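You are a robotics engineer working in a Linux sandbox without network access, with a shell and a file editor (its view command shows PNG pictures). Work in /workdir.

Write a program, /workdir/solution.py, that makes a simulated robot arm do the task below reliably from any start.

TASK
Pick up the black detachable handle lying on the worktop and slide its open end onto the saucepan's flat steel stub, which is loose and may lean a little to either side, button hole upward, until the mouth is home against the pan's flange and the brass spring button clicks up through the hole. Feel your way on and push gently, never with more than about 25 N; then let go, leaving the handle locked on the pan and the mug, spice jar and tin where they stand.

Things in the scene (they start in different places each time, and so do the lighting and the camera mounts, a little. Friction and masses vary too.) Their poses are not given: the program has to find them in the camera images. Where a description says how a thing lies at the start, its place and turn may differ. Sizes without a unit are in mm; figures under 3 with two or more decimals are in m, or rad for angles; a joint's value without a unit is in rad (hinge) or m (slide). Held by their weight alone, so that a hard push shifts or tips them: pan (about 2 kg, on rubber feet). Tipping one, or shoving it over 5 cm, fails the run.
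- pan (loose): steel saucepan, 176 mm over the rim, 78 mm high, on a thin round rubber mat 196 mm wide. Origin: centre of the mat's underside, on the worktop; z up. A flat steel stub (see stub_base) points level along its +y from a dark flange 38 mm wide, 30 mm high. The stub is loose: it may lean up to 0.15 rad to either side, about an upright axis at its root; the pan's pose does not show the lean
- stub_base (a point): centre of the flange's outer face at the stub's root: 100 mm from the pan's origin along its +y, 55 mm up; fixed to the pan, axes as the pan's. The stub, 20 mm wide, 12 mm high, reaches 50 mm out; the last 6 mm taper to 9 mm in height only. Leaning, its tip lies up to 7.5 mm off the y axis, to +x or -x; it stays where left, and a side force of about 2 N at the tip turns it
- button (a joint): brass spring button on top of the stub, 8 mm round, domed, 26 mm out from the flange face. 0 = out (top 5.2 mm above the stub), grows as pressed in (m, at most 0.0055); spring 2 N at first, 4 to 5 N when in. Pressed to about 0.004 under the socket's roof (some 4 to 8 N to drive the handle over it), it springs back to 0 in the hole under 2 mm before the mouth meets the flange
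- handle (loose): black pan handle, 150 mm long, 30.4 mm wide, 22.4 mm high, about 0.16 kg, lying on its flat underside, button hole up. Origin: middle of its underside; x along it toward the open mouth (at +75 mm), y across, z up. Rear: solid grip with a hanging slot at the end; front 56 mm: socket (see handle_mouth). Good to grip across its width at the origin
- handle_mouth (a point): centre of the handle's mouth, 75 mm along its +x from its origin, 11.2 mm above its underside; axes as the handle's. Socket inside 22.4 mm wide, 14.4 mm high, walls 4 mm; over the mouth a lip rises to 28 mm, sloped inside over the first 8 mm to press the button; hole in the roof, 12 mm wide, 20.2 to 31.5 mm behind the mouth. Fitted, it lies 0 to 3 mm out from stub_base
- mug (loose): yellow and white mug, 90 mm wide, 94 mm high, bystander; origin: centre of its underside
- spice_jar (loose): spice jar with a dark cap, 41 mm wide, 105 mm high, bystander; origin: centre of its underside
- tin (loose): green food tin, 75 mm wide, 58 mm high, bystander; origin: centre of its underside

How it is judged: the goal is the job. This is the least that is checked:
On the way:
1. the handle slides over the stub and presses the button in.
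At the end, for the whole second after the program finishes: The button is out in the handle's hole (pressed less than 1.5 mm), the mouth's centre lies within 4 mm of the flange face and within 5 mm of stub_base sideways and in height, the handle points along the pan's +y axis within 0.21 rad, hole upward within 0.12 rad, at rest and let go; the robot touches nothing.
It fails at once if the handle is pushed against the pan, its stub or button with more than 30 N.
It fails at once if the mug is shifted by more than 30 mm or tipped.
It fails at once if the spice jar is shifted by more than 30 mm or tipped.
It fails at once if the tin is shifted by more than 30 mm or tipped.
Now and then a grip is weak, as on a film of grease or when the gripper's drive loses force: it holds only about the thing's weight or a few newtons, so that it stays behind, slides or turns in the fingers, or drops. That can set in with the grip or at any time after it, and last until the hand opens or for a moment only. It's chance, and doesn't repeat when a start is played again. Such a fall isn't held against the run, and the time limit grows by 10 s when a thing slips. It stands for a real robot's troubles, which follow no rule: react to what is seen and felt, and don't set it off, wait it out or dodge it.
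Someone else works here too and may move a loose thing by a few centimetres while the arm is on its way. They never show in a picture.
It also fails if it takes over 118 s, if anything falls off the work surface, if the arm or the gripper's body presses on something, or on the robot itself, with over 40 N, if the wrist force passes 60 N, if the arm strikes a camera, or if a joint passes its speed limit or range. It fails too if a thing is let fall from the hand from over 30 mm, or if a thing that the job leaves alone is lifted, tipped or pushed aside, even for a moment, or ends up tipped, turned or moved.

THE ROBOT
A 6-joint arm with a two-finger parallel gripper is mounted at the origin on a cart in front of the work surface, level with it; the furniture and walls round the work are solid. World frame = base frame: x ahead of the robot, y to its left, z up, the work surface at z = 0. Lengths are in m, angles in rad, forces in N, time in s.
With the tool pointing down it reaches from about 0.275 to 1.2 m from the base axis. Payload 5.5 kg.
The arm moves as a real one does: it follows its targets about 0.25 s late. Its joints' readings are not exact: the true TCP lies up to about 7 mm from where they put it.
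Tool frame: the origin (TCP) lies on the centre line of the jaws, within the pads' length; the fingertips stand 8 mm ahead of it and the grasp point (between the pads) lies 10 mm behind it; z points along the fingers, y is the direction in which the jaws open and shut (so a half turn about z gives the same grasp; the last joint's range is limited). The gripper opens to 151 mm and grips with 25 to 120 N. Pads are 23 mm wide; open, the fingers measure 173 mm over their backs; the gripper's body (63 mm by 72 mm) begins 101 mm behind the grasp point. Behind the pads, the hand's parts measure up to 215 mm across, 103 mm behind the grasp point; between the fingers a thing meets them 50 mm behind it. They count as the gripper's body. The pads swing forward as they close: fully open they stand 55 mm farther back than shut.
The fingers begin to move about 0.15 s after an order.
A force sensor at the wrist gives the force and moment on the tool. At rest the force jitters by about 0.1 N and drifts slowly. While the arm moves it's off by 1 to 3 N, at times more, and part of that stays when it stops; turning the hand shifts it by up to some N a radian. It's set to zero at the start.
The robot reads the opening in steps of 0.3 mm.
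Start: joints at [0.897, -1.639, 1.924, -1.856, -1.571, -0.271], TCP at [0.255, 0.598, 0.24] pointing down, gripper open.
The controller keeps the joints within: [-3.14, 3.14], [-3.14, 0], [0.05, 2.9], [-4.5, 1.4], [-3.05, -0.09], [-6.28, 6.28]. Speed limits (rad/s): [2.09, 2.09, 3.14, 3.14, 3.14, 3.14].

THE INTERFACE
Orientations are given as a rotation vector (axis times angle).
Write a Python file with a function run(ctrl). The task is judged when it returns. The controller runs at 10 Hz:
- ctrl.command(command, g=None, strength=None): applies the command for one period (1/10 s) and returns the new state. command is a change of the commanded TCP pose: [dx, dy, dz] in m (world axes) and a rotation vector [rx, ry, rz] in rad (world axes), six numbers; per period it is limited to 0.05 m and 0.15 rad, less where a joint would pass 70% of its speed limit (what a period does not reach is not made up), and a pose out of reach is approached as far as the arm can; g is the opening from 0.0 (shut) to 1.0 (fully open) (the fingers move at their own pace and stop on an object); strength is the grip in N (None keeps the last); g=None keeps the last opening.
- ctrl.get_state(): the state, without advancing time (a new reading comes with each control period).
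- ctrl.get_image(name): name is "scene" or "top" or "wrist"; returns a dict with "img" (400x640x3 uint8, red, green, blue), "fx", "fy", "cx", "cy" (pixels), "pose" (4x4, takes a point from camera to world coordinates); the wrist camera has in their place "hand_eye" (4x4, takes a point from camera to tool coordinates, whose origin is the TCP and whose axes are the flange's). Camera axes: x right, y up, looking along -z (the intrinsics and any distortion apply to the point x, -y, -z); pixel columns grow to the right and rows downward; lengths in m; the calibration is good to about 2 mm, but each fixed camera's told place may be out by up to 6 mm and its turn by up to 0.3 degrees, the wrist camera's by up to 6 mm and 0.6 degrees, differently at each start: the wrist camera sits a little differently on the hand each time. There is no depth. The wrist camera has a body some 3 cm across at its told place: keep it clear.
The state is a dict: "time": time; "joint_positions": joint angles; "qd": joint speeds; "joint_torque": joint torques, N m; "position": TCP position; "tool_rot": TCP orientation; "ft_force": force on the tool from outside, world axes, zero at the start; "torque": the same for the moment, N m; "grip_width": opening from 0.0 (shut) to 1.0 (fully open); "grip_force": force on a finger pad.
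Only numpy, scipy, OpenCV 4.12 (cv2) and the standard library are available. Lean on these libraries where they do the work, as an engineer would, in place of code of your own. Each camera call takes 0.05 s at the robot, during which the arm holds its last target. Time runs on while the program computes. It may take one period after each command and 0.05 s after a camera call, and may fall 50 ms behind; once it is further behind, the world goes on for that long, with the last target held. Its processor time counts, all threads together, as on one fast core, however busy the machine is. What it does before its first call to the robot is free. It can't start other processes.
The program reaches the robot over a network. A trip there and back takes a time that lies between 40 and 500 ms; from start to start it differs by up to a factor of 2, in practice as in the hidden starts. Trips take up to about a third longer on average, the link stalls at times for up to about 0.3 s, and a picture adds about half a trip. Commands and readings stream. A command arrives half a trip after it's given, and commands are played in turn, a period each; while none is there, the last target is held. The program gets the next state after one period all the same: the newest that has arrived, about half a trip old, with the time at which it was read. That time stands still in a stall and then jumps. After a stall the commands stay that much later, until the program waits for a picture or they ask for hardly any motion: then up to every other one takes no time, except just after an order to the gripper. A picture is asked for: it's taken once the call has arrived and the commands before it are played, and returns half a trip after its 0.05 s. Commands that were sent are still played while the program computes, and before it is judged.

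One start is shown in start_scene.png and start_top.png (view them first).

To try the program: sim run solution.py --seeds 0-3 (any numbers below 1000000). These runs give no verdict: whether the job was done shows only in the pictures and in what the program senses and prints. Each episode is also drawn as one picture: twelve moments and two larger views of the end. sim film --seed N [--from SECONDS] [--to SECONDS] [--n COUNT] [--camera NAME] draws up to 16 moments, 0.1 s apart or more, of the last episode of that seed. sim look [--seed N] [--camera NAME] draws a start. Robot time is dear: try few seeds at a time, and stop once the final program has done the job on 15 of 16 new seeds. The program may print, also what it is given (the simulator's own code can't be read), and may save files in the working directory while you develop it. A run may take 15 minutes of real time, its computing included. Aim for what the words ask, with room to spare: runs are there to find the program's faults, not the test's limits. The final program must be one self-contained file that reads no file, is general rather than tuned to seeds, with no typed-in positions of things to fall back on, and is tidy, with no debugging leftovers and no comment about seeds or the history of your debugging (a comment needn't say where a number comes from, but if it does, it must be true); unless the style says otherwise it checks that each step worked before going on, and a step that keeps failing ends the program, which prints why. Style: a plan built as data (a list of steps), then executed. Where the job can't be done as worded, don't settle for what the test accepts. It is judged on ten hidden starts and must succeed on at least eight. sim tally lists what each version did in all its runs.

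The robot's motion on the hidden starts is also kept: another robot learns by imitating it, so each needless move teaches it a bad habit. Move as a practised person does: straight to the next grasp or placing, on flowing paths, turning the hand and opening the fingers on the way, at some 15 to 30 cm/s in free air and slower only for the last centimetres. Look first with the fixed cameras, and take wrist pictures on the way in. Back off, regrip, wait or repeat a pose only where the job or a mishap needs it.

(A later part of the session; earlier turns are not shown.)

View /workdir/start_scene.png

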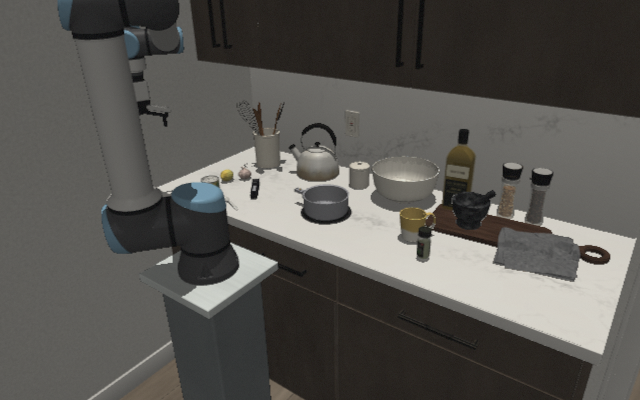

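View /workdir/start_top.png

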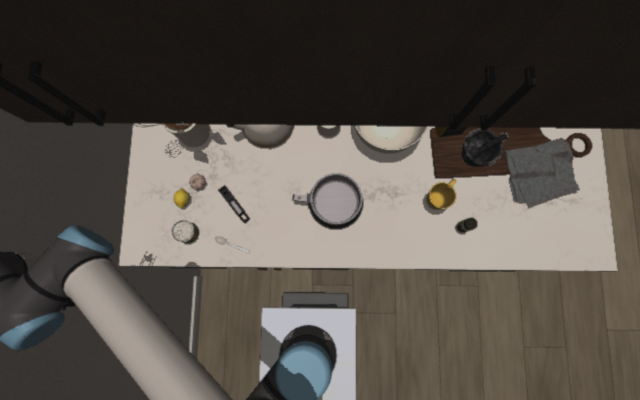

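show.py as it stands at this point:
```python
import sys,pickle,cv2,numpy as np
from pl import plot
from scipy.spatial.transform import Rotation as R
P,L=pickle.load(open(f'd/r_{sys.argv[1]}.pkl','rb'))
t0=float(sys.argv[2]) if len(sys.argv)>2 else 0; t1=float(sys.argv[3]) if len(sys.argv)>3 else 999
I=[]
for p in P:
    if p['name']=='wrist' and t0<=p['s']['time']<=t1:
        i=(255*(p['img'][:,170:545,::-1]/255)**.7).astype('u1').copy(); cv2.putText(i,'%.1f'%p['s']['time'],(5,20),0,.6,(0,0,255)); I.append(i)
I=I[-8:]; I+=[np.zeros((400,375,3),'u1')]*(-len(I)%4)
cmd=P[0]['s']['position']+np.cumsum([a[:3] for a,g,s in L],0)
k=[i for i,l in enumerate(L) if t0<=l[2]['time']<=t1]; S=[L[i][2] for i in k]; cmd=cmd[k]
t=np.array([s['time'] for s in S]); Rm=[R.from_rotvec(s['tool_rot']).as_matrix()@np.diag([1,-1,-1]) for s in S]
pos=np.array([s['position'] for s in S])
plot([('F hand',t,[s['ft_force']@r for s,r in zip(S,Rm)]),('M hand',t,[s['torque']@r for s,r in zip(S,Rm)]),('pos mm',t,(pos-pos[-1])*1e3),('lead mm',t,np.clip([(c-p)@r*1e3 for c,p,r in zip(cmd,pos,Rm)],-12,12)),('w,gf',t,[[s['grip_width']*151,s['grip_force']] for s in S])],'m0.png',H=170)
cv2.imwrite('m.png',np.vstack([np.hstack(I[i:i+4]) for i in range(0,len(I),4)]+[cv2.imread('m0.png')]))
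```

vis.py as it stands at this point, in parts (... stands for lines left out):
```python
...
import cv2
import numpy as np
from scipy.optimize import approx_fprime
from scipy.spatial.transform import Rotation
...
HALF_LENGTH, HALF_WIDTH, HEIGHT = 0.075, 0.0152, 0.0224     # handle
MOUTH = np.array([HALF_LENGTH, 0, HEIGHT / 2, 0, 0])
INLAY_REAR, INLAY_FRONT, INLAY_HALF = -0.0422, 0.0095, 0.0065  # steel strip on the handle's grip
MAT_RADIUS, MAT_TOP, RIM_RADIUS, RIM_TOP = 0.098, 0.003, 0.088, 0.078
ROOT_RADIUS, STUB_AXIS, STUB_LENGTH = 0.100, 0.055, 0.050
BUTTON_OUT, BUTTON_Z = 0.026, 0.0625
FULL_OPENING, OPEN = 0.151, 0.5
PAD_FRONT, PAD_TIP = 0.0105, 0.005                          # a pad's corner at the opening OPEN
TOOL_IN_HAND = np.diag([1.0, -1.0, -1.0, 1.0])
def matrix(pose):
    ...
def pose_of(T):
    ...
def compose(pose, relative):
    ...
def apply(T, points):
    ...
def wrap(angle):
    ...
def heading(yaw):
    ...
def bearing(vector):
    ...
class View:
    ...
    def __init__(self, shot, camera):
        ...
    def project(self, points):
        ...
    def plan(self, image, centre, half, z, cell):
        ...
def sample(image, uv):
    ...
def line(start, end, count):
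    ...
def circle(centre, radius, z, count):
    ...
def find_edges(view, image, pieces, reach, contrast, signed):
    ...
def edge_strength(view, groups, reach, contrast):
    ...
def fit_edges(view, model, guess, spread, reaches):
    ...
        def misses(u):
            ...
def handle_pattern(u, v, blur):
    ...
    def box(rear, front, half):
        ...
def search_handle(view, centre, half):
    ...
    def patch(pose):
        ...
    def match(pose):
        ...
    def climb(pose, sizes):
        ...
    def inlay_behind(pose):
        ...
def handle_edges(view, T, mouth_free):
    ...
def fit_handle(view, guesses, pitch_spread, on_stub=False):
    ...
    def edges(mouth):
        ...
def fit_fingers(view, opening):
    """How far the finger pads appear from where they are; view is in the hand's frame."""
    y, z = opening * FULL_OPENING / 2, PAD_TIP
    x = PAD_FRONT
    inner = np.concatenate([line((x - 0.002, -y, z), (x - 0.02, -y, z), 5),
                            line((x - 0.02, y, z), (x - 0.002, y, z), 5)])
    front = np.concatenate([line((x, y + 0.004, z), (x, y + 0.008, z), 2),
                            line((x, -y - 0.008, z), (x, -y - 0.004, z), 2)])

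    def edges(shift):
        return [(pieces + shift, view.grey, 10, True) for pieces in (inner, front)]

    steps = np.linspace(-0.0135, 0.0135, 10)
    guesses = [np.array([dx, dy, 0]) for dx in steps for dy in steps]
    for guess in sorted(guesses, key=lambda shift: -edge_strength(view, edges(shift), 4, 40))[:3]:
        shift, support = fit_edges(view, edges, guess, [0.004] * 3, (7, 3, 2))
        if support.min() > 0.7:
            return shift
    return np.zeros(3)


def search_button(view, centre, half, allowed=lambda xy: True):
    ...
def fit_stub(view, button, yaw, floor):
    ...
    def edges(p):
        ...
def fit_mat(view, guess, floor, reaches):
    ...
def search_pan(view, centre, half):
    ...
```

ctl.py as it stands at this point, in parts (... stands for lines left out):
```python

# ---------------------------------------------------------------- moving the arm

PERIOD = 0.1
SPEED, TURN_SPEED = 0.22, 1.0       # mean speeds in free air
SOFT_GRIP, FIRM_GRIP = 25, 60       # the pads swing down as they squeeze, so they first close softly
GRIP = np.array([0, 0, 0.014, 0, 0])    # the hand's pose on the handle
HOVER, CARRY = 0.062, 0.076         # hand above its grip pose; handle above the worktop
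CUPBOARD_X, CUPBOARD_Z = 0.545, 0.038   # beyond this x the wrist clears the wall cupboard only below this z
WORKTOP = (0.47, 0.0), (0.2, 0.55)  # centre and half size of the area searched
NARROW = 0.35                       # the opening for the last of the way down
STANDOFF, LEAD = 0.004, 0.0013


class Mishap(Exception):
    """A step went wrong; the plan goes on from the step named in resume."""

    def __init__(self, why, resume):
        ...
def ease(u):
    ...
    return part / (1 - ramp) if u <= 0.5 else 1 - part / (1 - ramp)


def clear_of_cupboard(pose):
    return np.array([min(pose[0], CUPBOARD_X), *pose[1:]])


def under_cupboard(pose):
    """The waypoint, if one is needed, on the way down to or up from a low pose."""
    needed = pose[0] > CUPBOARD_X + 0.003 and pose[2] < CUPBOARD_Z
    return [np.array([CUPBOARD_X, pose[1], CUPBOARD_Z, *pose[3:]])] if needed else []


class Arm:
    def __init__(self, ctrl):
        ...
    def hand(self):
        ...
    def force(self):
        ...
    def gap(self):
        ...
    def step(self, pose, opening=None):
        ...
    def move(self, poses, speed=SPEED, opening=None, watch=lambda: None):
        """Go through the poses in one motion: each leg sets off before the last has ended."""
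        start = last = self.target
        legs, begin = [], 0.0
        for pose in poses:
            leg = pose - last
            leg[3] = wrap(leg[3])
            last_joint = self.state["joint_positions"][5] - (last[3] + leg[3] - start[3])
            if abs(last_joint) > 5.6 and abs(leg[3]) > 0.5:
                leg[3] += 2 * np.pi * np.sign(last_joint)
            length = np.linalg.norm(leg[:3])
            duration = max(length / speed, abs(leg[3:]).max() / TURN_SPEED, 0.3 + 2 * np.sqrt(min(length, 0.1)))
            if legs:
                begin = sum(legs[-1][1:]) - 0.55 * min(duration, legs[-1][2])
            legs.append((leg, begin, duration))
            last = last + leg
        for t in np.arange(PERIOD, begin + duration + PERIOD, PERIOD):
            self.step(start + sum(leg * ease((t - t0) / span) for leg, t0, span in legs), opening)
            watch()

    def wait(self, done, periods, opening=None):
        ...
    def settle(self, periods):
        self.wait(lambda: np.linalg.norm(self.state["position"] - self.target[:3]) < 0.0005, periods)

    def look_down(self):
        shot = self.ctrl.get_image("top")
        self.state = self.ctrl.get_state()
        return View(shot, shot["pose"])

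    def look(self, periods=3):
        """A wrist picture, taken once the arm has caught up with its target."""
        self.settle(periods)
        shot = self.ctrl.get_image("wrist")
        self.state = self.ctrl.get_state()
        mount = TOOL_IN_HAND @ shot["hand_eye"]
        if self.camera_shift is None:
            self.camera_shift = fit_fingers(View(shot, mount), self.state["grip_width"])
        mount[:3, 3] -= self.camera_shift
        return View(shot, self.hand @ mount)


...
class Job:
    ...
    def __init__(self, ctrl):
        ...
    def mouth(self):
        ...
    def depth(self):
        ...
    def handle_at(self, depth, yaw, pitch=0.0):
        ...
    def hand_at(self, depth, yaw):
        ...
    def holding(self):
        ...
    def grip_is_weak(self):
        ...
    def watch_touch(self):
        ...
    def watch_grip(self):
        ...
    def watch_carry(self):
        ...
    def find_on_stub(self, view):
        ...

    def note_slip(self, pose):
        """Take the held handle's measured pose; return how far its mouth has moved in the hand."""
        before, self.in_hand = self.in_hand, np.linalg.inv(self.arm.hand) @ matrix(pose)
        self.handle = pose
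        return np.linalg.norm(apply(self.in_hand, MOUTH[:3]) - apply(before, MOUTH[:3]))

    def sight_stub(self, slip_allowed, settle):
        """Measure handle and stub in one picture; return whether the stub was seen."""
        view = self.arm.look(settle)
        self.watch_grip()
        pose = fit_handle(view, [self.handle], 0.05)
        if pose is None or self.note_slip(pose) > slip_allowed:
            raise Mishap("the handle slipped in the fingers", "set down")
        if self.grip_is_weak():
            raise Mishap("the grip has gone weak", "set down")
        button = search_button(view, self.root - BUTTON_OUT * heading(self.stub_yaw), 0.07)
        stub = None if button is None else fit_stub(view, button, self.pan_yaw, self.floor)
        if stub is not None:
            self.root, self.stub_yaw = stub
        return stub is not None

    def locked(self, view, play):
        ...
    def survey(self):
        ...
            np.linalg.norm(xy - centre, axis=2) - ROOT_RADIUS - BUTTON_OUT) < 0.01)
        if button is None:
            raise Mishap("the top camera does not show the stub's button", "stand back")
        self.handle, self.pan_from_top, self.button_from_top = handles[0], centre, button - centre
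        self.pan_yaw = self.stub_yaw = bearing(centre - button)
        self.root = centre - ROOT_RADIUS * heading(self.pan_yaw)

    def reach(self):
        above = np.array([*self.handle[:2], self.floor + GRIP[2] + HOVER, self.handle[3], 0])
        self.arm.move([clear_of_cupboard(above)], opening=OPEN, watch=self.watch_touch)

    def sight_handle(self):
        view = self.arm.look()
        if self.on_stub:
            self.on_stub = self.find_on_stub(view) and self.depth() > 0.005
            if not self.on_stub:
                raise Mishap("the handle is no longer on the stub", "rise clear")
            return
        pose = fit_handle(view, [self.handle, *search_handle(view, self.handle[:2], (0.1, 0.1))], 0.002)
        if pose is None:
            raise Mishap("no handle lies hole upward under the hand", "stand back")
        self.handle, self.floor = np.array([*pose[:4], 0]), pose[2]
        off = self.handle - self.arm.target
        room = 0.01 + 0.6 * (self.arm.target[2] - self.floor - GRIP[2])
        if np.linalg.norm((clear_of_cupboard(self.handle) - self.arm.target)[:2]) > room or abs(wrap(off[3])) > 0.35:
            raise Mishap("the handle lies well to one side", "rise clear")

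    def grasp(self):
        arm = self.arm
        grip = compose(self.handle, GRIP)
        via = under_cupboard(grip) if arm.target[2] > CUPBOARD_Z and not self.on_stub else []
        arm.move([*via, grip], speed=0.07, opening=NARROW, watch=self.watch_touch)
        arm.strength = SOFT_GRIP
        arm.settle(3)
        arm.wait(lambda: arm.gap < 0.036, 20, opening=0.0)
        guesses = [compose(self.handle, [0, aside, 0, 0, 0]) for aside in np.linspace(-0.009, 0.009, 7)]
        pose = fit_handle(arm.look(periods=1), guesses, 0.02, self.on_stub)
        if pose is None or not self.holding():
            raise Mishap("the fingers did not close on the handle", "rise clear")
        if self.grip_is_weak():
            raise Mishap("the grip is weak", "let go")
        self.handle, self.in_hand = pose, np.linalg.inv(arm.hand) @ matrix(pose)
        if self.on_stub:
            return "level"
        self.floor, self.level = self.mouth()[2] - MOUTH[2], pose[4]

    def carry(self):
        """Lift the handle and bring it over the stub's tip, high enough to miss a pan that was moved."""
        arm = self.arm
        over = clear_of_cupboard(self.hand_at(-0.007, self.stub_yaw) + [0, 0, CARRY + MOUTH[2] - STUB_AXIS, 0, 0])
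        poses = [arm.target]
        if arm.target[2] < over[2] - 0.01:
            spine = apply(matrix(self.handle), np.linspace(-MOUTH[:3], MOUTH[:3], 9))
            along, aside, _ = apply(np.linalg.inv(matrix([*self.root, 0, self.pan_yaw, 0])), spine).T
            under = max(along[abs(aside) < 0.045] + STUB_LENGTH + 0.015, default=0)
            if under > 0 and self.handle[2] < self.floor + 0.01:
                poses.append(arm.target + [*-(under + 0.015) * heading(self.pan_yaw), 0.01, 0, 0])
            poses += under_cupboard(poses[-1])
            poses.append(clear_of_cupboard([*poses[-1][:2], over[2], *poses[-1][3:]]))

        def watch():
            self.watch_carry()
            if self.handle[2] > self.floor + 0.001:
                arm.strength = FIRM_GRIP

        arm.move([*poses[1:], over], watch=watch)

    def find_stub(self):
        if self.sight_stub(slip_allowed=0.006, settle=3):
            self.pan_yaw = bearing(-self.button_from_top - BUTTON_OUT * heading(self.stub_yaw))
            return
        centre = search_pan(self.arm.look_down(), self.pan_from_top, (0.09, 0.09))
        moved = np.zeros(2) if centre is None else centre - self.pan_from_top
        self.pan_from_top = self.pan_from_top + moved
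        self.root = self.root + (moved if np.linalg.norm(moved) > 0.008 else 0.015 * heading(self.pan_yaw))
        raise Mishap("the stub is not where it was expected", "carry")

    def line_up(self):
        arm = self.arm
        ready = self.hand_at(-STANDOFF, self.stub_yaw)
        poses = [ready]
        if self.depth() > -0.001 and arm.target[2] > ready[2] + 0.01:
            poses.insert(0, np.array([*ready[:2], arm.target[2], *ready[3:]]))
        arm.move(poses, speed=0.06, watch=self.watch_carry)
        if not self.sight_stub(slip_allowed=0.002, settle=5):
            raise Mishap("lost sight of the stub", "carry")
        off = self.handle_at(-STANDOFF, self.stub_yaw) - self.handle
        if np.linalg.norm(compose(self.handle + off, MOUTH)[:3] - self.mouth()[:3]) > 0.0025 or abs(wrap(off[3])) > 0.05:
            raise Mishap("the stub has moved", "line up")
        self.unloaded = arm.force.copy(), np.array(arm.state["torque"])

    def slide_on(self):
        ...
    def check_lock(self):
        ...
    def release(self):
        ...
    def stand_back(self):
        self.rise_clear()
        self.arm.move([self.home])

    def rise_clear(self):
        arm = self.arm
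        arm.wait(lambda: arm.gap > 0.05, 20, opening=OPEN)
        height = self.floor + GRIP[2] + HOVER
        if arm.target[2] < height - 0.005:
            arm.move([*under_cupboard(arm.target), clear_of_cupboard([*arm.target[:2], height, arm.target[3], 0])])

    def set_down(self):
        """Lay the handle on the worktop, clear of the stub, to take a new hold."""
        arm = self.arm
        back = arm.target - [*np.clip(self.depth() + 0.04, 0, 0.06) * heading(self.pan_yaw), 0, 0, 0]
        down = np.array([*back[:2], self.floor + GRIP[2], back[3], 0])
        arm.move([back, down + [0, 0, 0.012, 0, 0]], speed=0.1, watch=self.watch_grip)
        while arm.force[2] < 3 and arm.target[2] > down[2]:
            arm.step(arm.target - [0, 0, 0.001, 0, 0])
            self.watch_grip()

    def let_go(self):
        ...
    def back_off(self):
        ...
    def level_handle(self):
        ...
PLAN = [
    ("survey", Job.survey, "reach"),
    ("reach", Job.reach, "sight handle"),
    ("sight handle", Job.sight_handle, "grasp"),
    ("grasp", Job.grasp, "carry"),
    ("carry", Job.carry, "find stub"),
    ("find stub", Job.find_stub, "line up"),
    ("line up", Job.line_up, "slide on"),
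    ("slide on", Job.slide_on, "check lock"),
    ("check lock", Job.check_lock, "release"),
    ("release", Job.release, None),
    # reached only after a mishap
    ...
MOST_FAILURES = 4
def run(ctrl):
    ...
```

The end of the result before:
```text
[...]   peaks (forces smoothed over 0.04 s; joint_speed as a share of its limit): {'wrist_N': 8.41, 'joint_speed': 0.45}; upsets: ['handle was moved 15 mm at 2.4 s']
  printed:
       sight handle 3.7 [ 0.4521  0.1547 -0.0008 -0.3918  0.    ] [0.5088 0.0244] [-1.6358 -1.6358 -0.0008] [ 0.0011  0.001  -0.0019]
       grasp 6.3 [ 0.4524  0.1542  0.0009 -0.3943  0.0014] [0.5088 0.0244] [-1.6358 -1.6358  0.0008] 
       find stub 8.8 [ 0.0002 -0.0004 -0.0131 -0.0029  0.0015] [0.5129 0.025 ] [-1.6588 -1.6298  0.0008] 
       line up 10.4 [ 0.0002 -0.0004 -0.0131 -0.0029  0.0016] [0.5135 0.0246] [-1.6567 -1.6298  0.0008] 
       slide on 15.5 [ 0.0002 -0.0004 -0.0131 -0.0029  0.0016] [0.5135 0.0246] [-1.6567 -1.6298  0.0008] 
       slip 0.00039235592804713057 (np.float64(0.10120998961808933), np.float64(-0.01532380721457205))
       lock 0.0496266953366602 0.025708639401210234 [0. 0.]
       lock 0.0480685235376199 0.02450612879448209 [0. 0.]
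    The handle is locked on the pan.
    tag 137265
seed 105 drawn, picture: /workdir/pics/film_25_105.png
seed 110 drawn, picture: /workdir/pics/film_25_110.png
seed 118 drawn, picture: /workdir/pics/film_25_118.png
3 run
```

```bash
cd /workdir; cat > inj.py <<'E'

_st = {'n': 0}
_step = Arm.step
_init = Job.__init__
def _i(j, c): _init(j, c); _st['job'] = j
Job.__init__ = _i
def _s(a, pose, opening=None):
    j = _st['job']
    if MODE == 'drop' and j.in_hand is not None and _st['n'] < 6 and a.target[2] > .085:
        _st['n'] += 1
        if _st['n'] == 3: opening = .25
        if _st['n'] == 6: opening = 0.
    if MODE == 'slip' and j.on_stub and _st['n'] == 0: _st['n'] = 1; opening = GAP / .151
    _step(a, pose, opening)
Arm.step = _s
def _after(name, fn):
    global PLAN
    def w(f):
        def g(j):
            r = f(j)
            if not _st.get(name): _st[name] = 1; fn(j)
            return r
        return g
    PLAN = [(n, w(f) if n == name else f, x) for n, f, x in PLAN]
if MODE == 'pan':
    def _m(j): j.root = j.root + OFF; j.pan_from_top = j.pan_from_top + OFF
    _after('survey', _m)
if MODE == 'butt':
    def _m(j): j.trim = np.array(OFF)
    _after('find stub', _m)
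if MODE == 'yaw':
    def _m(j): j.pan_yaw += OFF
    _after('find stub', _m)
E
t(){ (cat vis.py ctl.py wrap.py; echo "$2"; cat inj.py) > inj_$1.py; sim run inj_$1.py --seeds $1; }
t 20 "MODE='drop'"; t 21 "MODE='slip';GAP=.0301"; t 22 "MODE='pan';OFF=[.015,-.03]";  t 23 "MODE='butt';OFF=[.0022,0]"; t 24 "MODE='yaw';OFF=.13"
```

```text
seed 20: ran (34.43 s, 0.49 s of it while the program computed)
  peaks (forces smoothed over 0.04 s; joint_speed as a share of its limit): {'wrist_N': 8.66, 'joint_speed': 0.42}; upsets: ['handle was moved 26 mm at 2.5 s']
  printed:
       sight handle 4.1 [0.4124 0.0927 0.001  1.1495 0.    ] [ 0.432  -0.1098] [-1.5353 -1.5353  0.001 ] [ 0.0009 -0.001   0.0018]
       grasp 6.8 [0.4133 0.0931 0.0014 1.1518 0.0049] [ 0.432  -0.1098] [-1.5353 -1.5353  0.0011] 
    7.7 s, carry: the handle left the fingers
       sight handle 10.4 [0.3937 0.1012 0.0005 1.1076 0.    ] [ 0.432  -0.1098] [-1.5353 -1.5353  0.0005] [ 0.0009 -0.001   0.0018]
       grasp 13.0 [0.3945 0.1014 0.0017 1.112  0.0025] [ 0.432  -0.1098] [-1.5353 -1.5353  0.0015] 
    13.9 s, carry: the handle left the fingers
       sight handle 16.4 [0.3835 0.1063 0.0006 1.0898 0.    ] [ 0.432  -0.1098] [-1.5353 -1.5353  0.0006] [ 0.0009 -0.001   0.0018]
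       grasp 19.0 [0.3843 0.1063 0.0017 1.0876 0.0034] [ 0.432  -0.1098] [-1.5353 -1.5353  0.0014] 
       find stub 23.0 [-0.     -0.0004 -0.0148 -0.0043  0.0068] [ 0.4352 -0.103 ] [-1.5577 -1.5295  0.0014] 
       line up 24.9 [ 0.0003 -0.0004 -0.0141 -0.0019  0.0017] [ 0.435  -0.1029] [-1.5726 -1.5295  0.0014] 
       slide on 30.0 [ 0.0003 -0.0004 -0.0141 -0.0019  0.0017] [ 0.435  -0.1029] [-1.5726 -1.5295  0.0014] 
       slip 0.0001366535969009809 (np.float64(0.10085531559966557), np.float64(-0.0043368276518451765))
       lock 0.04982852002539016 0.025934505181435086 [0. 0.]
       lock 0.048150957910872635 0.02474137706003618 [0. 0.]
    The handle is locked on the pan.
    tag 652022
seed 20 drawn, picture: /workdir/pics/film_26_20.png
1 run
seed 21: ran (20.57 s, 0.29 s of it while the program computed)
  peaks (forces smoothed over 0.04 s; joint_speed as a share of its limit): {'wrist_N': 8.56, 'joint_speed': 0.32}
  printed:
       sight handle 4.2 [ 0.5417  0.1811  0.0007 -1.826   0.    ] [ 0.4641 -0.184 ] [-1.6808 -1.6808  0.0007] [ 0.003  -0.0018  0.0011]
       grasp 6.5 [ 0.5418  0.1817  0.0016 -1.8217 -0.0003] [ 0.4641 -0.184 ] [-1.6808 -1.6808  0.0016] 
       find stub 8.7 [-0.0006 -0.0003 -0.0141  0.0056  0.0068] [ 0.4609 -0.1921] [-1.6612 -1.6859  0.0016] 
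    10.3 s, line up: the stub has moved
       line up 11.6 [-0.0005 -0.0003 -0.014   0.0055  0.006 ] [ 0.4617 -0.1895] [-1.6631 -1.6859  0.0016] 
       slide on 16.6 [-0.0005 -0.0003 -0.014   0.0055  0.006 ] [ 0.4617 -0.1895] [-1.6631 -1.6859  0.0016] 
       slip 0.0007636899192002126 (np.float64(0.10198694272319052), np.float64(-0.0006152997680746175))
       lock 0.049377823294135204 0.025636300179346923 [0. 0.]
       lock 0.04842840305361147 0.02480452724963133 [0. 0.]
    The handle is locked on the pan.
    tag 428314
seed 21 drawn, picture: /workdir/pics/film_27_21.png
1 run
seed 22: ran (25.77 s, 1.12 s of it while the program computed)
  peaks (forces smoothed over 0.04 s; joint_speed as a share of its limit): {'wrist_N': 1.08, 'joint_speed': 0.26}
  printed:
    4.0 s, sight handle: no handle lies hole upward under the hand
    10.7 s, sight handle: no handle lies hole upward under the hand
    17.4 s, sight handle: no handle lies hole upward under the hand
    24.2 s, sight handle: no handle lies hole upward under the hand
    Giving up: 'sight handle' failed 4 times.
    tag 006540
seed 22 drawn, picture: /workdir/pics/film_28_22.png
1 run
seed 23: stopped at 5.54 s: the force at the wrist passed 60 N (5.54 s, 0.3 s of it while the program computed)
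  peaks (forces smoothed over 0.04 s; joint_speed as a share of its limit): {'wrist_N': 62.32, 'joint_speed': 0.25}; upsets: ['handle was moved 27 mm at 2.4 s']
  printed:
       sight handle 3.8 [0.618  0.237  0.0071 1.5215 0.    ] [ 0.4611 -0.1905] [-1.6715 -1.6715  0.0071] [0. 0. 0.]
    tag 848048
seed 23 drawn, picture: /workdir/pics/film_29_23.png
1 run
seed 24: ran (23.47 s, 0.42 s of it while the program computed)
  peaks (forces smoothed over 0.04 s; joint_speed as a share of its limit): {'wrist_N': 9.82, 'joint_speed': 0.29}; upsets: ['handle was moved 35 mm at 2.9 s']
  printed:
       sight handle 4.6 [ 0.5209  0.1013  0.0028 -1.7524  0.    ] [ 0.4772 -0.031 ] [-1.5353 -1.5353  0.0028] [ 0.0059  0.0039 -0.0023]
       grasp 7.5 [ 0.5211  0.1032  0.0012 -1.7497 -0.0064] [ 0.4772 -0.031 ] [-1.5353 -1.5353  0.0017] 
       find stub 9.9 [-0.0019 -0.0004 -0.0167  0.0027 -0.0014] [ 0.4857 -0.0394] [-1.5239 -1.5383  0.0017] 
       line up 11.7 [-0.0019 -0.0004 -0.0166  0.0021  0.0004] [ 0.4858 -0.0391] [-1.5291 -1.4083  0.0017] 
       slide on 16.3 [-0.0019 -0.0004 -0.0166  0.0021  0.0004] [ 0.4858 -0.0391] [-1.5291 -1.4083  0.0017] 
       slip 0.00020726041112526062 (np.float64(0.10316663254503503), np.float64(-0.13181474058344156))
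       lock 0.04881332801160903 0.02445887894220005 [0. 0.]
    17.2 s, check lock: the button has not come up in the hole
       level 17.7 [-0.002  -0.0004 -0.0169  0.0024 -0.0045] [ 0.4858 -0.0411] [-1.5402 -1.5402  0.0017] 
       slide on 18.7 [-0.002  -0.0004 -0.0169  0.0024 -0.0045] [ 0.4858 -0.0411] [-1.5402 -1.5402  0.0017] 
       slip 9.046590358393009e-05 (np.float64(0.10165311811183937), np.float64(0.0036470694892098976))
       lock 0.04895828761147556 0.026052857524603155 [0. 0.]
       lock 0.04797388148196663 0.025067943716488607 [0. 0.]
    The handle is locked on the pan.
    tag 934558
seed 24 drawn, picture: /workdir/pics/film_30_24.png
1 run
```

```bash
cd /workdir; python3 show.py 006540 0 12; cp m.png m1.png; python3 show.py 848048; python3 -c "
import pickle,cv2,numpy as np
A=[]
for t in ('006540','848048'):
  P,L=pickle.load(open(f'd/r_{t}.pkl','rb')); A.append(np.hstack([p['img'][...,::-1] for p in P[:2]]))
cv2.imwrite('m1.png',np.vstack(A))
for a,g,s in L[-16:]: print(round(s['time'],2),s['position'].round(4),s['ft_force'].round(1),s['torque'].round(2),s['grip_width'])
"
```

View /workdir/m1.png

View /workdir/pics/film_29_23.png

```text
3.09 [0.5244 0.2479 0.0882] [ 1.3 -0.3  0.3] [-0.15 -0.11 -0.01] 0.4995358090185677
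3.18 [0.5325 0.2366 0.0835] [-0.6 -0.2  0.2] [-0.16 -0.11 -0.02] 0.4995358090185677
4.03 [0.545 0.219 0.076] [-0.7  0.3  0.2] [-0.02 -0.01 -0.01] 0.4995358090185677
4.12 [0.545 0.219 0.076] [-0.6  0.4  0.3] [-0.02 -0.01 -0.01] 0.4995358090185677
4.22 [0.545 0.219 0.076] [-0.5  0.5  0.3] [-0.02 -0.01 -0.01] 0.4995358090185677
4.33 [0.545 0.219 0.076] [-0.6  0.3  0.2] [-0.02 -0.   -0.  ] 0.4995358090185677
4.42 [0.545  0.2191 0.0759] [-0.7  0.2  0.2] [-0.02  0.01 -0.01] 0.4995358090185677
4.53 [0.5451 0.2195 0.075 ] [-0.3  0.2  0.3] [-0.04 -0.02 -0.01] 0.4236803713527852
4.62 [0.5452 0.2208 0.0722] [-0.3  0.4  0.4] [-0.05  0.   -0.02] 0.3496750663129974
4.72 [0.5452 0.2232 0.0673] [-0.4  1.   0.6] [-0.03 -0.01  0.01] 0.3496750663129974
4.83 [0.5456 0.2261 0.0609] [-0.8  0.9 -0.1] [-0.02  0.04 -0.02] 0.3496750663129974
4.92 [0.5472 0.2291 0.0542] [-1.7 -0.2  0.8] [-0.01  0.08 -0.01] 0.3496750663129974
5.03 [0.5517 0.2323 0.0462] [0.2 1.5 0.3] [ 0.01  0.07 -0.02] 0.3496750663129974
5.12 [0.5584 0.2345 0.0402] [-1.   1.1  0.6] [ 0.02  0.05 -0.02] 0.3496750663129974
5.22 [0.5665 0.2357 0.0357] [ 0.2  0.5 -0.7] [ 0.01  0.01 -0.  ] 0.3496750663129974
5.33 [0.5755 0.2363 0.0323] [-0.7  0.6  0.2] [-0.    0.   -0.03] 0.3496750663129974
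```

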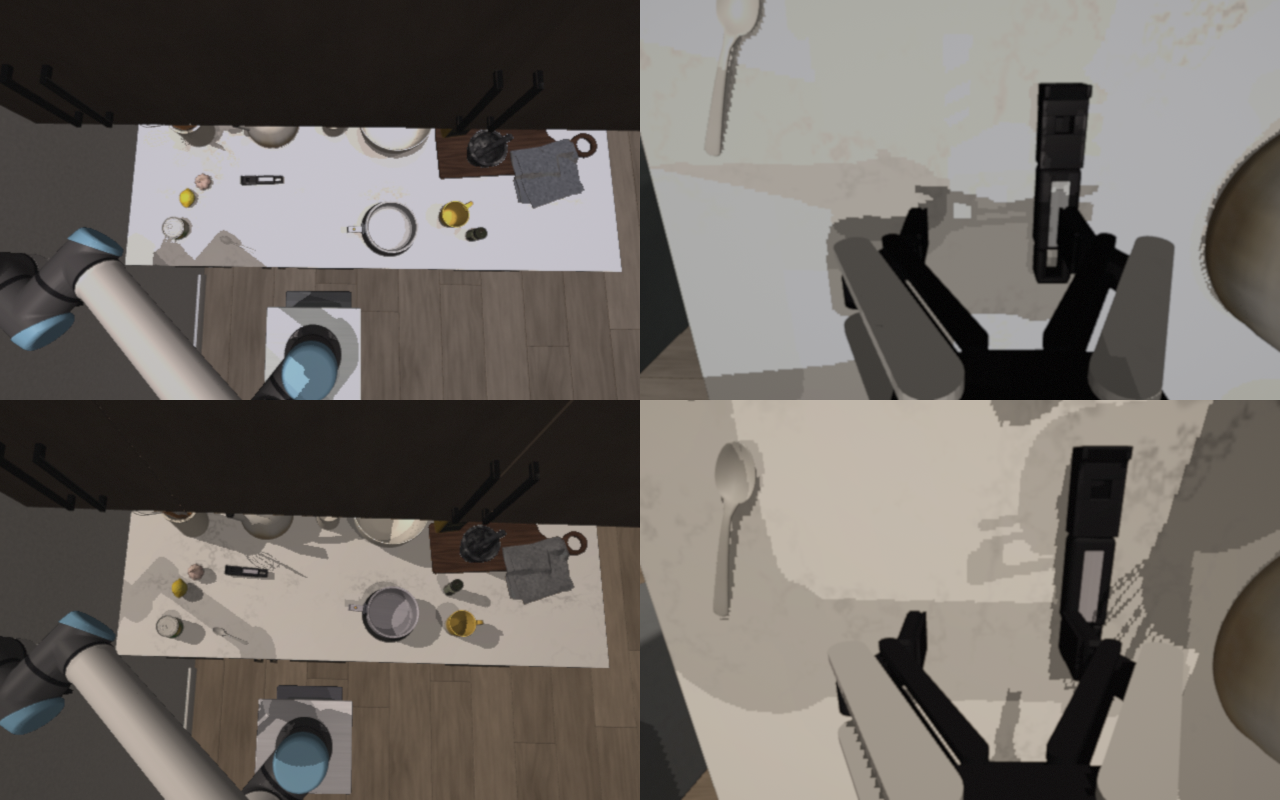

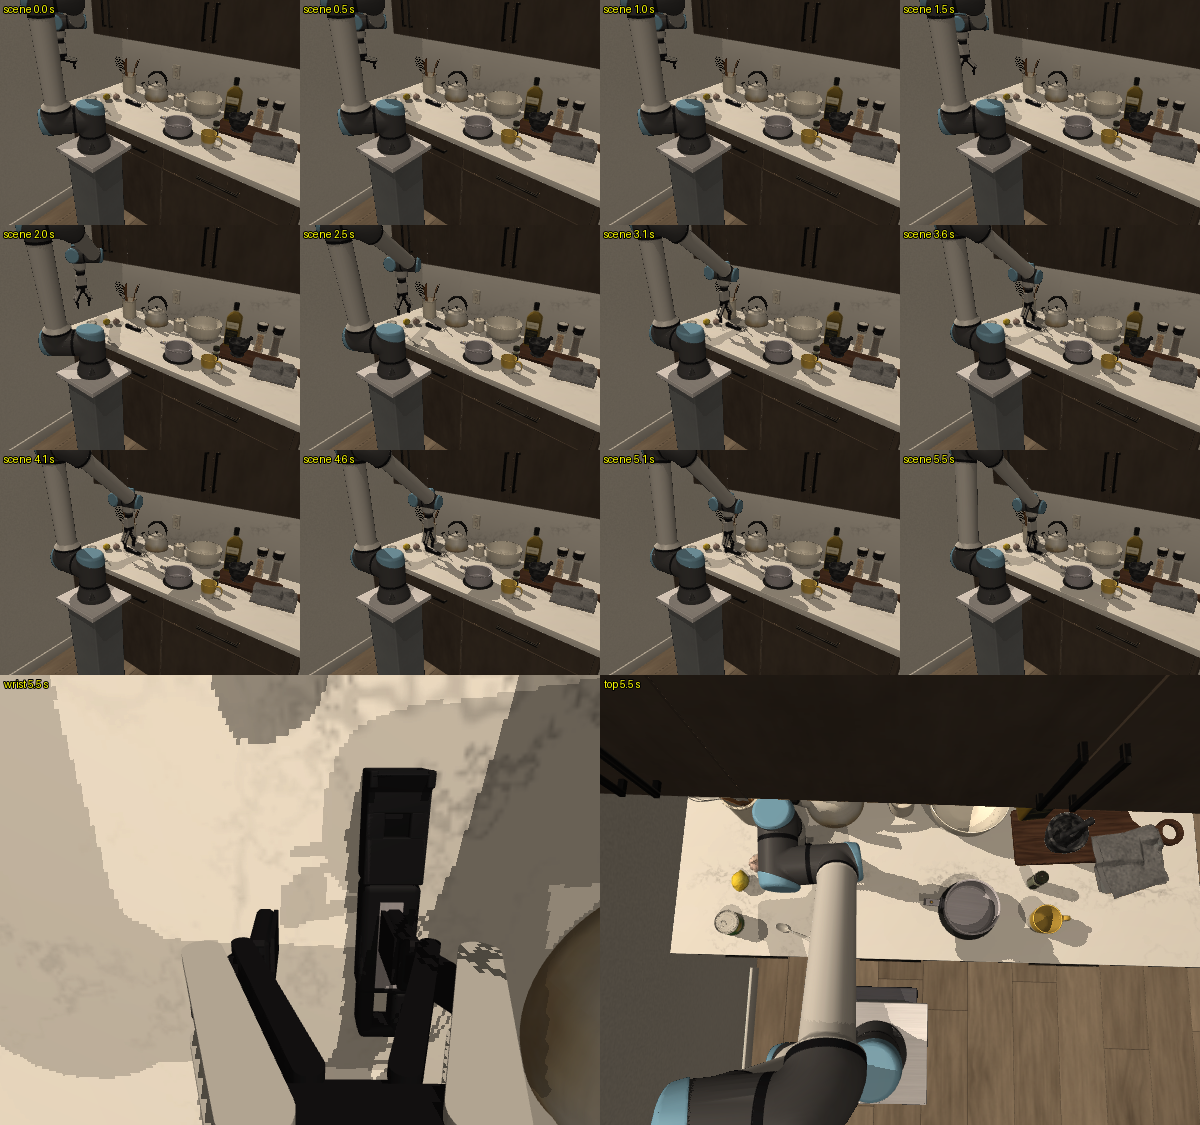

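```bash
cd /workdir; cat > t10.py <<'E'
from vis import *
import pickle,glob
A=[]
for f in sorted(glob.glob('d/p1*')):
    P,_=pickle.load(open(f,'rb')); P={p['name']:p for p in P}
    p=P['scene2']; v=View(p,p['pose']); t=p['s']['position']; q=v.project(t+[0,0,.42]).astype(int)
    im=cv2.resize((255*(p['img'][q[1]-35:q[1]+35,q[0]-35:q[0]+35,::-1]/255)**.6).astype('u1'),None,fx=8,fy=8,interpolation=cv2.INTER_CUBIC)
    f=lambda X:((v.project(X)-q+35.5)*8).astype('i4')
    cv2.polylines(im,[f(circle(t[:2],.046,t[2]+.447,30)[:,0])],True,(0,0,255))
    cv2.polylines(im,[f(np.array([[.603,-.6,.495],[.603,.6,.495]]))],False,(0,255,0))
    A.append(im)
    o=[]
    for n,row in (('top',None),('scene',None)):
        p=P[n]; v=View(p,p['pose']); o.append(v)
    Ls=lambda c,y0,y1:line((c[0],y0,c[1]),(c[0],y1,c[1]),20)
    c1,s1=fit_edges(o[0],lambda c:[(Ls(c,-.25,.1),o[0].grey,10,False)],[.603,.495],[.02,.0001],(8,3,2))
    c2,s2=fit_edges(o[1],lambda c:[(Ls(c,-.6,.3),o[1].grey,10,False)],[c1[0],.495],[.0001,.02],(8,3,2))
    print(c1,c2,s1,s2)
cv2.imwrite('m.png',np.hstack(A))
E
python3 t10.py
```

View /workdir/m.png

```text
[0.6006076  0.49499997] [0.60060753 0.48528606] [1.] [1.]
[0.60215472 0.49499999] [0.60215467 0.48696073] [1.] [1.]
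[0.61205719 0.49500009] [0.61205717 0.49136069] [1.] [1.]
```

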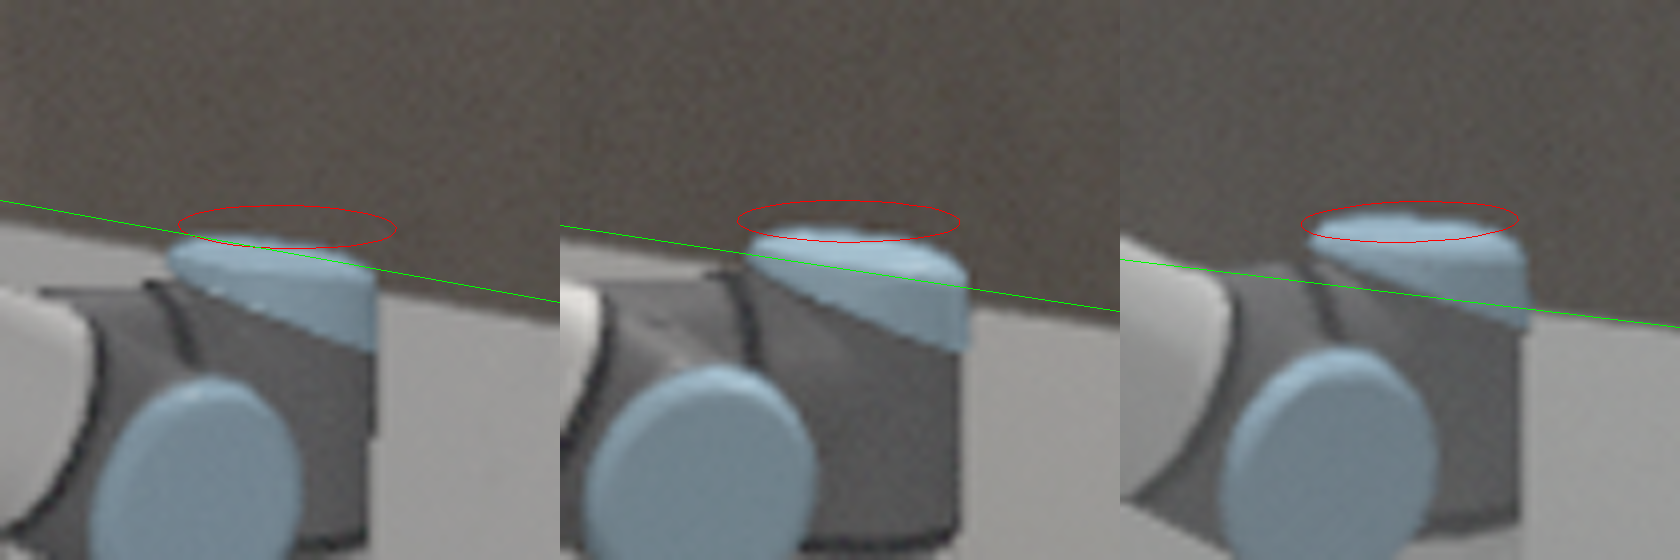

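```bash
cd /workdir; cat > t11.py <<'E'
from vis import *
import pickle,glob,time
c=pickle.load(open('d/st0.pkl','rb'))['top']; R=[]
F=sorted(glob.glob('pics/look_*.png'),key=lambda f:int(f[10:-4])); F=F[:6]+F[8:]
for f in F:
    im=cv2.imread(f); c['img']=im[...,::-1].copy(); v=View(c,c['pose'])
    h=search_handle(v,(.47,0),(.2,.55))[0]; p=search_pan(v,(.47,0),(.2,.55))
    b=search_button(v,p,.15,lambda xy:abs(np.linalg.norm(xy-p,axis=2)-.126)<.01)
    e,s=fit_edges(v,lambda q:[(line((q[0]-.6*q[1],-.6,0),(q[0]+.2*q[1],.2,0),20)[:,::-1],v.grey,20,True)],[.283,0],[.05,.05],(20,6,2))
    a=bearing(b-p)-np.pi/2+e[1]; px=p[0]-e[0]-e[1]*p[1]+.283
    R.append([h[0]-e[0]-e[1]*h[1]+.283,px,a,px-.229*np.sin(a),s[0]])
R=np.array(R);np.set_printoptions(precision=3,suppress=True,linewidth=200)
for k in range(5): print(np.sort(R[:,k])[[0,1,2,33,-8,-6,-5,-4,-3,-2,-1]])
print(np.argsort(-R[:,3])[:4],np.argsort(-R[:,0])[:6])
E
python3 t11.py
```

```text
[0.388 0.434 0.439 0.507 0.56  0.583 0.584 0.587 0.588 0.592 0.599]
[0.369 0.372 0.375 0.464 0.508 0.51  0.51  0.518 0.52  0.521 0.524]
[-0.316 -0.266 -0.258 -0.06   0.115  0.146  0.167  0.171  0.172  0.194  0.199]
[0.337 0.375 0.379 0.467 0.501 0.521 0.521 0.524 0.528 0.533 0.537]
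[0.1  0.1  0.15 0.4  0.5  0.55 0.55 0.55 0.55 0.55 0.55]
[ 7 18 13  5] [22 17 23 14 27 53]
```

```bash
cd /workdir; python3 - <<'E'
s=open('vis.py').read()
s=s.replace("""            return shift
    return np.zeros(3)""","""            return shift
    return None""").replace("from where they are; view is in the hand's frame.","from where they are, or None; view is in the hand's frame.")
open('vis.py','w').write(s)
s=open('ctl.py').read()
def rep(a,b):
    global s
    assert a in s,a
    s=s.replace(a,b)
def between(a,b,new):
    global s
    i=s.index(a); j=s.index(b,i); s=s[:i]+new+s[j:]
rep("0.545, 0.038","0.545, 0.040")
between("def under_cupboard","class Arm",'''def way_round_cupboard(start, end):
    """The waypoint, if one is needed, that takes the hand in under the cupboard or out again."""
    low, high = sorted((start, end), key=lambda pose: pose[2])
    needed = low[0] > CUPBOARD_X + 0.005 and low[2] < CUPBOARD_Z + 0.007 < high[2]
    return [np.array([CUPBOARD_X, low[1], CUPBOARD_Z, *low[3:]])] if needed else []


''')
rep("        for pose in poses:\n            leg","        route = [p for a, b in zip([start, *poses], poses) for p in (*way_round_cupboard(a, b), b)]\n        for pose in route:\n            leg")
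rep("def look(self, periods=3):\n        \"\"\"A wrist picture, taken once the arm has caught up with its target.\"\"\"","def look(self, periods=3, calibrate=False):\n        \"\"\"A wrist picture, taken when the arm has had time to catch up with its target.\"\"\"")
rep("        if self.camera_shift is None:\n","        if calibrate and self.camera_shift is None:\n")
rep("        mount[:3, 3] -= self.camera_shift","        if self.camera_shift is not None:\n            mount[:3, 3] -= self.camera_shift")
between("    def reach(self)","        arm.strength = SOFT_GRIP\n        arm.settle",'''    def reach(self):
        hover = clear_of_cupboard([*self.handle[:2], HOVER, self.handle[3], 0])
        poses = [hover]
        if self.handle[0] > CUPBOARD_X + 0.01:
            low = np.array([*self.handle[:2], CUPBOARD_Z, *hover[3:]])
            poses = [hover, low] if np.linalg.norm((low - self.arm.target)[:2]) > 0.1 else [low]
        self.arm.move(poses, opening=OPEN, watch=self.watch_touch)

    def sight_handle(self):
        arm = self.arm
        view = arm.look(calibrate=not self.on_stub)
        if self.on_stub:
            self.on_stub = self.find_on_stub(view) and self.depth() > 0.005
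            if not self.on_stub:
                raise Mishap("the handle is no longer on the stub", "rise clear")
            return
        rough = search_handle(view, self.handle[:2], (0.1, 0.1))
        pose = fit_handle(view, [self.handle, *rough], 0.002)
        if pose is not None:
            self.handle = np.array([*pose[:4], 0])
        elif rough:
            self.handle = min(rough[:2], key=lambda guess: abs(wrap(guess[3] - self.handle[3])))
        aside = np.linalg.norm((self.handle - arm.target)[:2]) > 0.012
        turned = abs(wrap(self.handle[3] - arm.target[3])) > 0.2
        if aside and (pose is None or arm.camera_shift is None):
            raise Mishap("the handle lies to one side, behind a finger", "rise clear")
        if pose is None:
            raise Mishap("no handle lies hole upward under the hand", "stand back")
        if (aside or turned) and arm.target[2] < CUPBOARD_Z - 0.002:
            raise Mishap("the handle lies askew between the fingers", "rise clear")

    def grasp(self):
        arm = self.arm
        grip = compose(self.handle, GRIP)
        off = arm.target - grip
        poses = [grip]
        if off[2] > 0.02 and np.linalg.norm(off[:2]) + 0.03 * abs(wrap(off[3])) > 0.2 * off[2]:
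            poses.insert(0, np.array([*grip[:2], min(arm.target[2], grip[2] + 0.028), *grip[3:]]))
        arm.move(poses, speed=0.07, opening=NARROW, watch=self.watch_touch)
''')
rep("HOVER, CARRY = 0.062, 0.076         # hand above its grip pose; handle above the worktop","HOVER, CARRY = 0.076, 0.076         # heights of the empty hand and of the carried handle")
rep("            poses += under_cupboard(poses[-1])\n","")
between("        height = self.floor + GRIP[2] + HOVER","    def set_down",'''        x, y, z, yaw, _ = arm.target
        height = CUPBOARD_Z if x > CUPBOARD_X + 0.005 and z < CUPBOARD_Z + 0.007 else HOVER + 0.03 * self.on_stub
        if z < height - 0.002:
            pose = np.array([x, y, height, yaw, 0])
            arm.move([pose if height == CUPBOARD_Z else clear_of_cupboard(pose)])
        if self.on_stub:
            return "sight handle"

''')
rep("""        self.rise_clear()
        self.arm.move([self.home])""","""        self.rise_clear()
        self.arm.move([clear_of_cupboard([*self.arm.target[:2], 0.11, *self.arm.target[3:]]), self.home])
        self.arm.settle(3)""")
rep("back = arm.target - [*np.clip(self.depth() + 0.04, 0, 0.06) * heading(self.pan_yaw), 0, 0, 0]","back = clear_of_cupboard(arm.target - [*np.clip(self.depth() + 0.04, 0, 0.06) * heading(self.pan_yaw), 0, 0, 0])")
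rep("slip_allowed, settle):","slip_allowed):");rep("self.arm.look(settle)","self.arm.look(periods=5)");rep(", settle=3","");rep(", settle=5","")
between("        off = self.handle_at(-STANDOFF","            raise Mishap(\"the stub has moved",'''        wanted = compose(self.handle_at(-STANDOFF, self.stub_yaw), MOUTH)
        off = pose_of(np.linalg.inv(matrix(self.mouth())) @ matrix(wanted))
        if (abs(off[:4]) > [0.0035, 0.002, 0.003, 0.05]).any():
''')
rep("0.004, 0.0013","0.005, 0.0013")
open('ctl.py','w').write(s)
E
python3 - <<'E'
import sys; sys.path.insert(0,'/workdir')
from vis import *
import pickle,glob,time
for t in ('306470','006540','848048','934558'):
  P,L=pickle.load(open(f'/workdir/d/r_{t}.pkl','rb')); p=P[1]; he=TOOL_IN_HAND@p['hand_eye']
  print(fit_fingers(View(p,he),p['s']['grip_width']), np.round(search_handle(View(p,matrix([0,0,.076,0,0])@he),(0,0),(.1,.1)),3))
cv2.imwrite('/workdir/m.png',np.hstack([pickle.load(open(f'/workdir/d/r_{t}.pkl','rb'))[0][1]['img'][...,::-1] for t in ('306470','934558')]))
E
t(){ (cat vis.py ctl.py wrap.py; echo "$2"; cat inj.py) > inj_$1.py; sim run inj_$1.py --seeds $1; }
t 22 "MODE='pan';OFF=[.015,-.03]";  t 23 "MODE='butt';OFF=[.0022,0]";  t 21 "MODE='slip';GAP=.0304"
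```

View /workdir/m.png

```text
None [[ 4.000e-03 -8.000e-03  0.000e+00  1.400e-02  0.000e+00]
 [ 4.000e-03 -7.000e-03  0.000e+00  3.156e+00  0.000e+00]
 [-9.900e-02  3.400e-02  0.000e+00  6.816e+00  0.000e+00]
 [-9.900e-02  3.400e-02  0.000e+00  3.674e+00  0.000e+00]]
[-0.00105307 -0.00197438 -0.00228901] [[ 1.000e-03 -5.000e-02  0.000e+00  2.800e-02  0.000e+00]
 [-1.000e-03 -5.000e-02  0.000e+00  3.170e+00  0.000e+00]
 [ 8.500e-02 -4.800e-02  0.000e+00  6.325e+00  0.000e+00]
 [ 8.200e-02 -5.000e-02  0.000e+00  3.114e+00  0.000e+00]]
None [[ 0.02  -0.07   0.     0.     0.   ]
 [ 0.02  -0.07   0.     3.142  0.   ]
 [-0.101  0.038  0.     3.66   0.   ]
 [-0.101  0.038  0.     0.519  0.   ]]
[ 0.00586526  0.00391985 -0.00230054] [[ 0.032 -0.011  0.     0.     0.   ]
 [ 0.03  -0.011  0.     3.142  0.   ]
 [-0.099 -0.06   0.     5.947  0.   ]
 [-0.098 -0.06   0.     9.088  0.   ]]
seed 22: ran (26.82 s, 0.25 s of it while the program computed)
  peaks (forces smoothed over 0.04 s; joint_speed as a share of its limit): {'wrist_N': 10.87, 'joint_speed': 0.37}
  printed:
       sight handle 4.6 [0.5961 0.1898 0.0013 1.6128 0.    ] [ 0.4293 -0.1914] [-1.4951 -1.4951  0.    ] [-0.0009 -0.002  -0.0022]
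       grasp 7.3 [0.5966 0.19   0.0019 1.621  0.0001] [ 0.4293 -0.1914] [-1.4951 -1.4951  0.0019] 
    13.0 s, find stub: the stub is not where it was expected
       find stub 14.8 [ 0.0004 -0.0003 -0.0139  0.0082 -0.0059] [ 0.4172 -0.1583] [-1.5093 -1.4914  0.0019] 
       line up 16.7 [ 0.0005 -0.0003 -0.0137  0.0083 -0.006 ] [ 0.4175 -0.1584] [-1.4988 -1.4914  0.0019] 
       slide on 22.2 [ 0.0005 -0.0003 -0.0137  0.0083 -0.006 ] [ 0.4175 -0.1584] [-1.4988 -1.4914  0.0019] 
       slip 0.00032116945915929744 (np.float64(0.09983228157283026), np.float64(-0.03145345135914557))
       lock 0.049431316713134256 0.026306060448351935 [0. 0.]
       lock 0.04803851601186671 0.02494987158554644 [0. 0.]
    The handle is locked on the pan.
    tag 006540
seed 22 drawn, picture: /workdir/pics/film_31_22.png
1 run
seed 23: stopped at 19.46 s: the force at the wrist passed 60 N (19.46 s, 0.27 s of it while the program computed)
  peaks (forces smoothed over 0.04 s; joint_speed as a share of its limit): {'wrist_N': 60.11, 'joint_speed': 0.55}; upsets: ['handle was moved 27 mm at 2.4 s']
  printed:
       sight handle 4.5 [0.6154 0.2388 0.0033 1.5156 0.    ] [ 0.4611 -0.1905] [-1.6715 -1.6715  0.    ] [-0.0004 -0.0019  0.005 ]
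       grasp 7.5 [0.616  0.2381 0.0018 1.5155 0.0084] [ 0.4611 -0.1905] [-1.6715 -1.6715  0.0012] 
       find stub 12.5 [-0.0006 -0.0005 -0.016  -0.0019  0.009 ] [ 0.4632 -0.186 ] [-1.6447 -1.6783  0.0012] 
       line up 14.3 [-0.0006 -0.0005 -0.0158 -0.0019  0.0064] [ 0.4621 -0.186 ] [-1.6902 -1.6783  0.0012] 
    16.6 s, slide on: the mouth butted against the stub's tip
       side -0.01193189200921369 [-11.3925  -0.5375   1.46  ]
    16.7 s, line up: the handle touched something on its way
    tag 848048
seed 23 drawn, picture: /workdir/pics/film_32_23.png
1 run
seed 21: ran (30.47 s, 0.39 s of it while the program computed)
  peaks (forces smoothed over 0.04 s; joint_speed as a share of its limit): {'wrist_N': 8.36, 'joint_speed': 0.32}
  printed:
       sight handle 4.1 [ 0.5417  0.1811  0.0006 -1.8257  0.    ] [ 0.4641 -0.184 ] [-1.6808 -1.6808  0.    ] [ 0.003  -0.0017  0.0011]
    6.5 s, grasp: the grip is weak
       sight handle 7.6 [ 0.5416  0.1816  0.0017 -1.8226  0.    ] [ 0.4641 -0.184 ] [-1.6808 -1.6808  0.    ] [ 0.003  -0.0017  0.0011]
       grasp 9.4 [ 0.5416  0.1818  0.0016 -1.8205  0.0035] [ 0.4641 -0.184 ] [-1.6808 -1.6808  0.0013] 
       find stub 11.8 [-0.     -0.0003 -0.0146  0.0034  0.0056] [ 0.4612 -0.1902] [-1.6671 -1.6844  0.0013] 
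       line up 13.4 [-0.     -0.0003 -0.0146  0.0038  0.0074] [ 0.4618 -0.1897] [-1.6595 -1.6844  0.0013] 
       slide on 19.7 [-0.     -0.0003 -0.0146  0.0038  0.0074] [ 0.4618 -0.1897] [-1.6595 -1.6844  0.0013] 
       slip 0.028423744500664025 (np.float64(0.12616530213906854), np.float64(-0.00425079376482973))
       lock 0.024390168867214814 False [0. 0.]
    20.4 s, check lock: the handle slid in the fingers before it was home
       sight handle 21.6 [ 0.4726 -0.0917  0.0347 -1.6882 -0.1403] [ 0.4618 -0.1897] [-1.6595 -1.6844  0.0013] [ 0.003  -0.0017  0.0011]
       grasp 23.7 [ 0.4722 -0.0925  0.0349 -1.6807 -0.137 ] [ 0.4618 -0.1897] [-1.6595 -1.6844  0.0013] 
       level 24.2 [ 0.0009 -0.0004 -0.014   0.0074  0.0033] [ 0.4618 -0.1897] [-1.6807 -1.6844  0.0013] 
       slide on 26.4 [ 0.0009 -0.0004 -0.014   0.0074  0.0033] [ 0.4618 -0.1897] [-1.6807 -1.6844  0.0013] 
       slip 0.00013451404422197585 (np.float64(0.10185966283292543), np.float64(-0.002231553020169308))
       lock 0.04927712834263139 0.025751133764901728 [0. 0.]
       lock 0.04818554924768739 0.024750558909294486 [0. 0.]
    The handle is locked on the pan.
    tag 428314
seed 21 drawn, picture: /workdir/pics/film_33_21.png
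1 run
```

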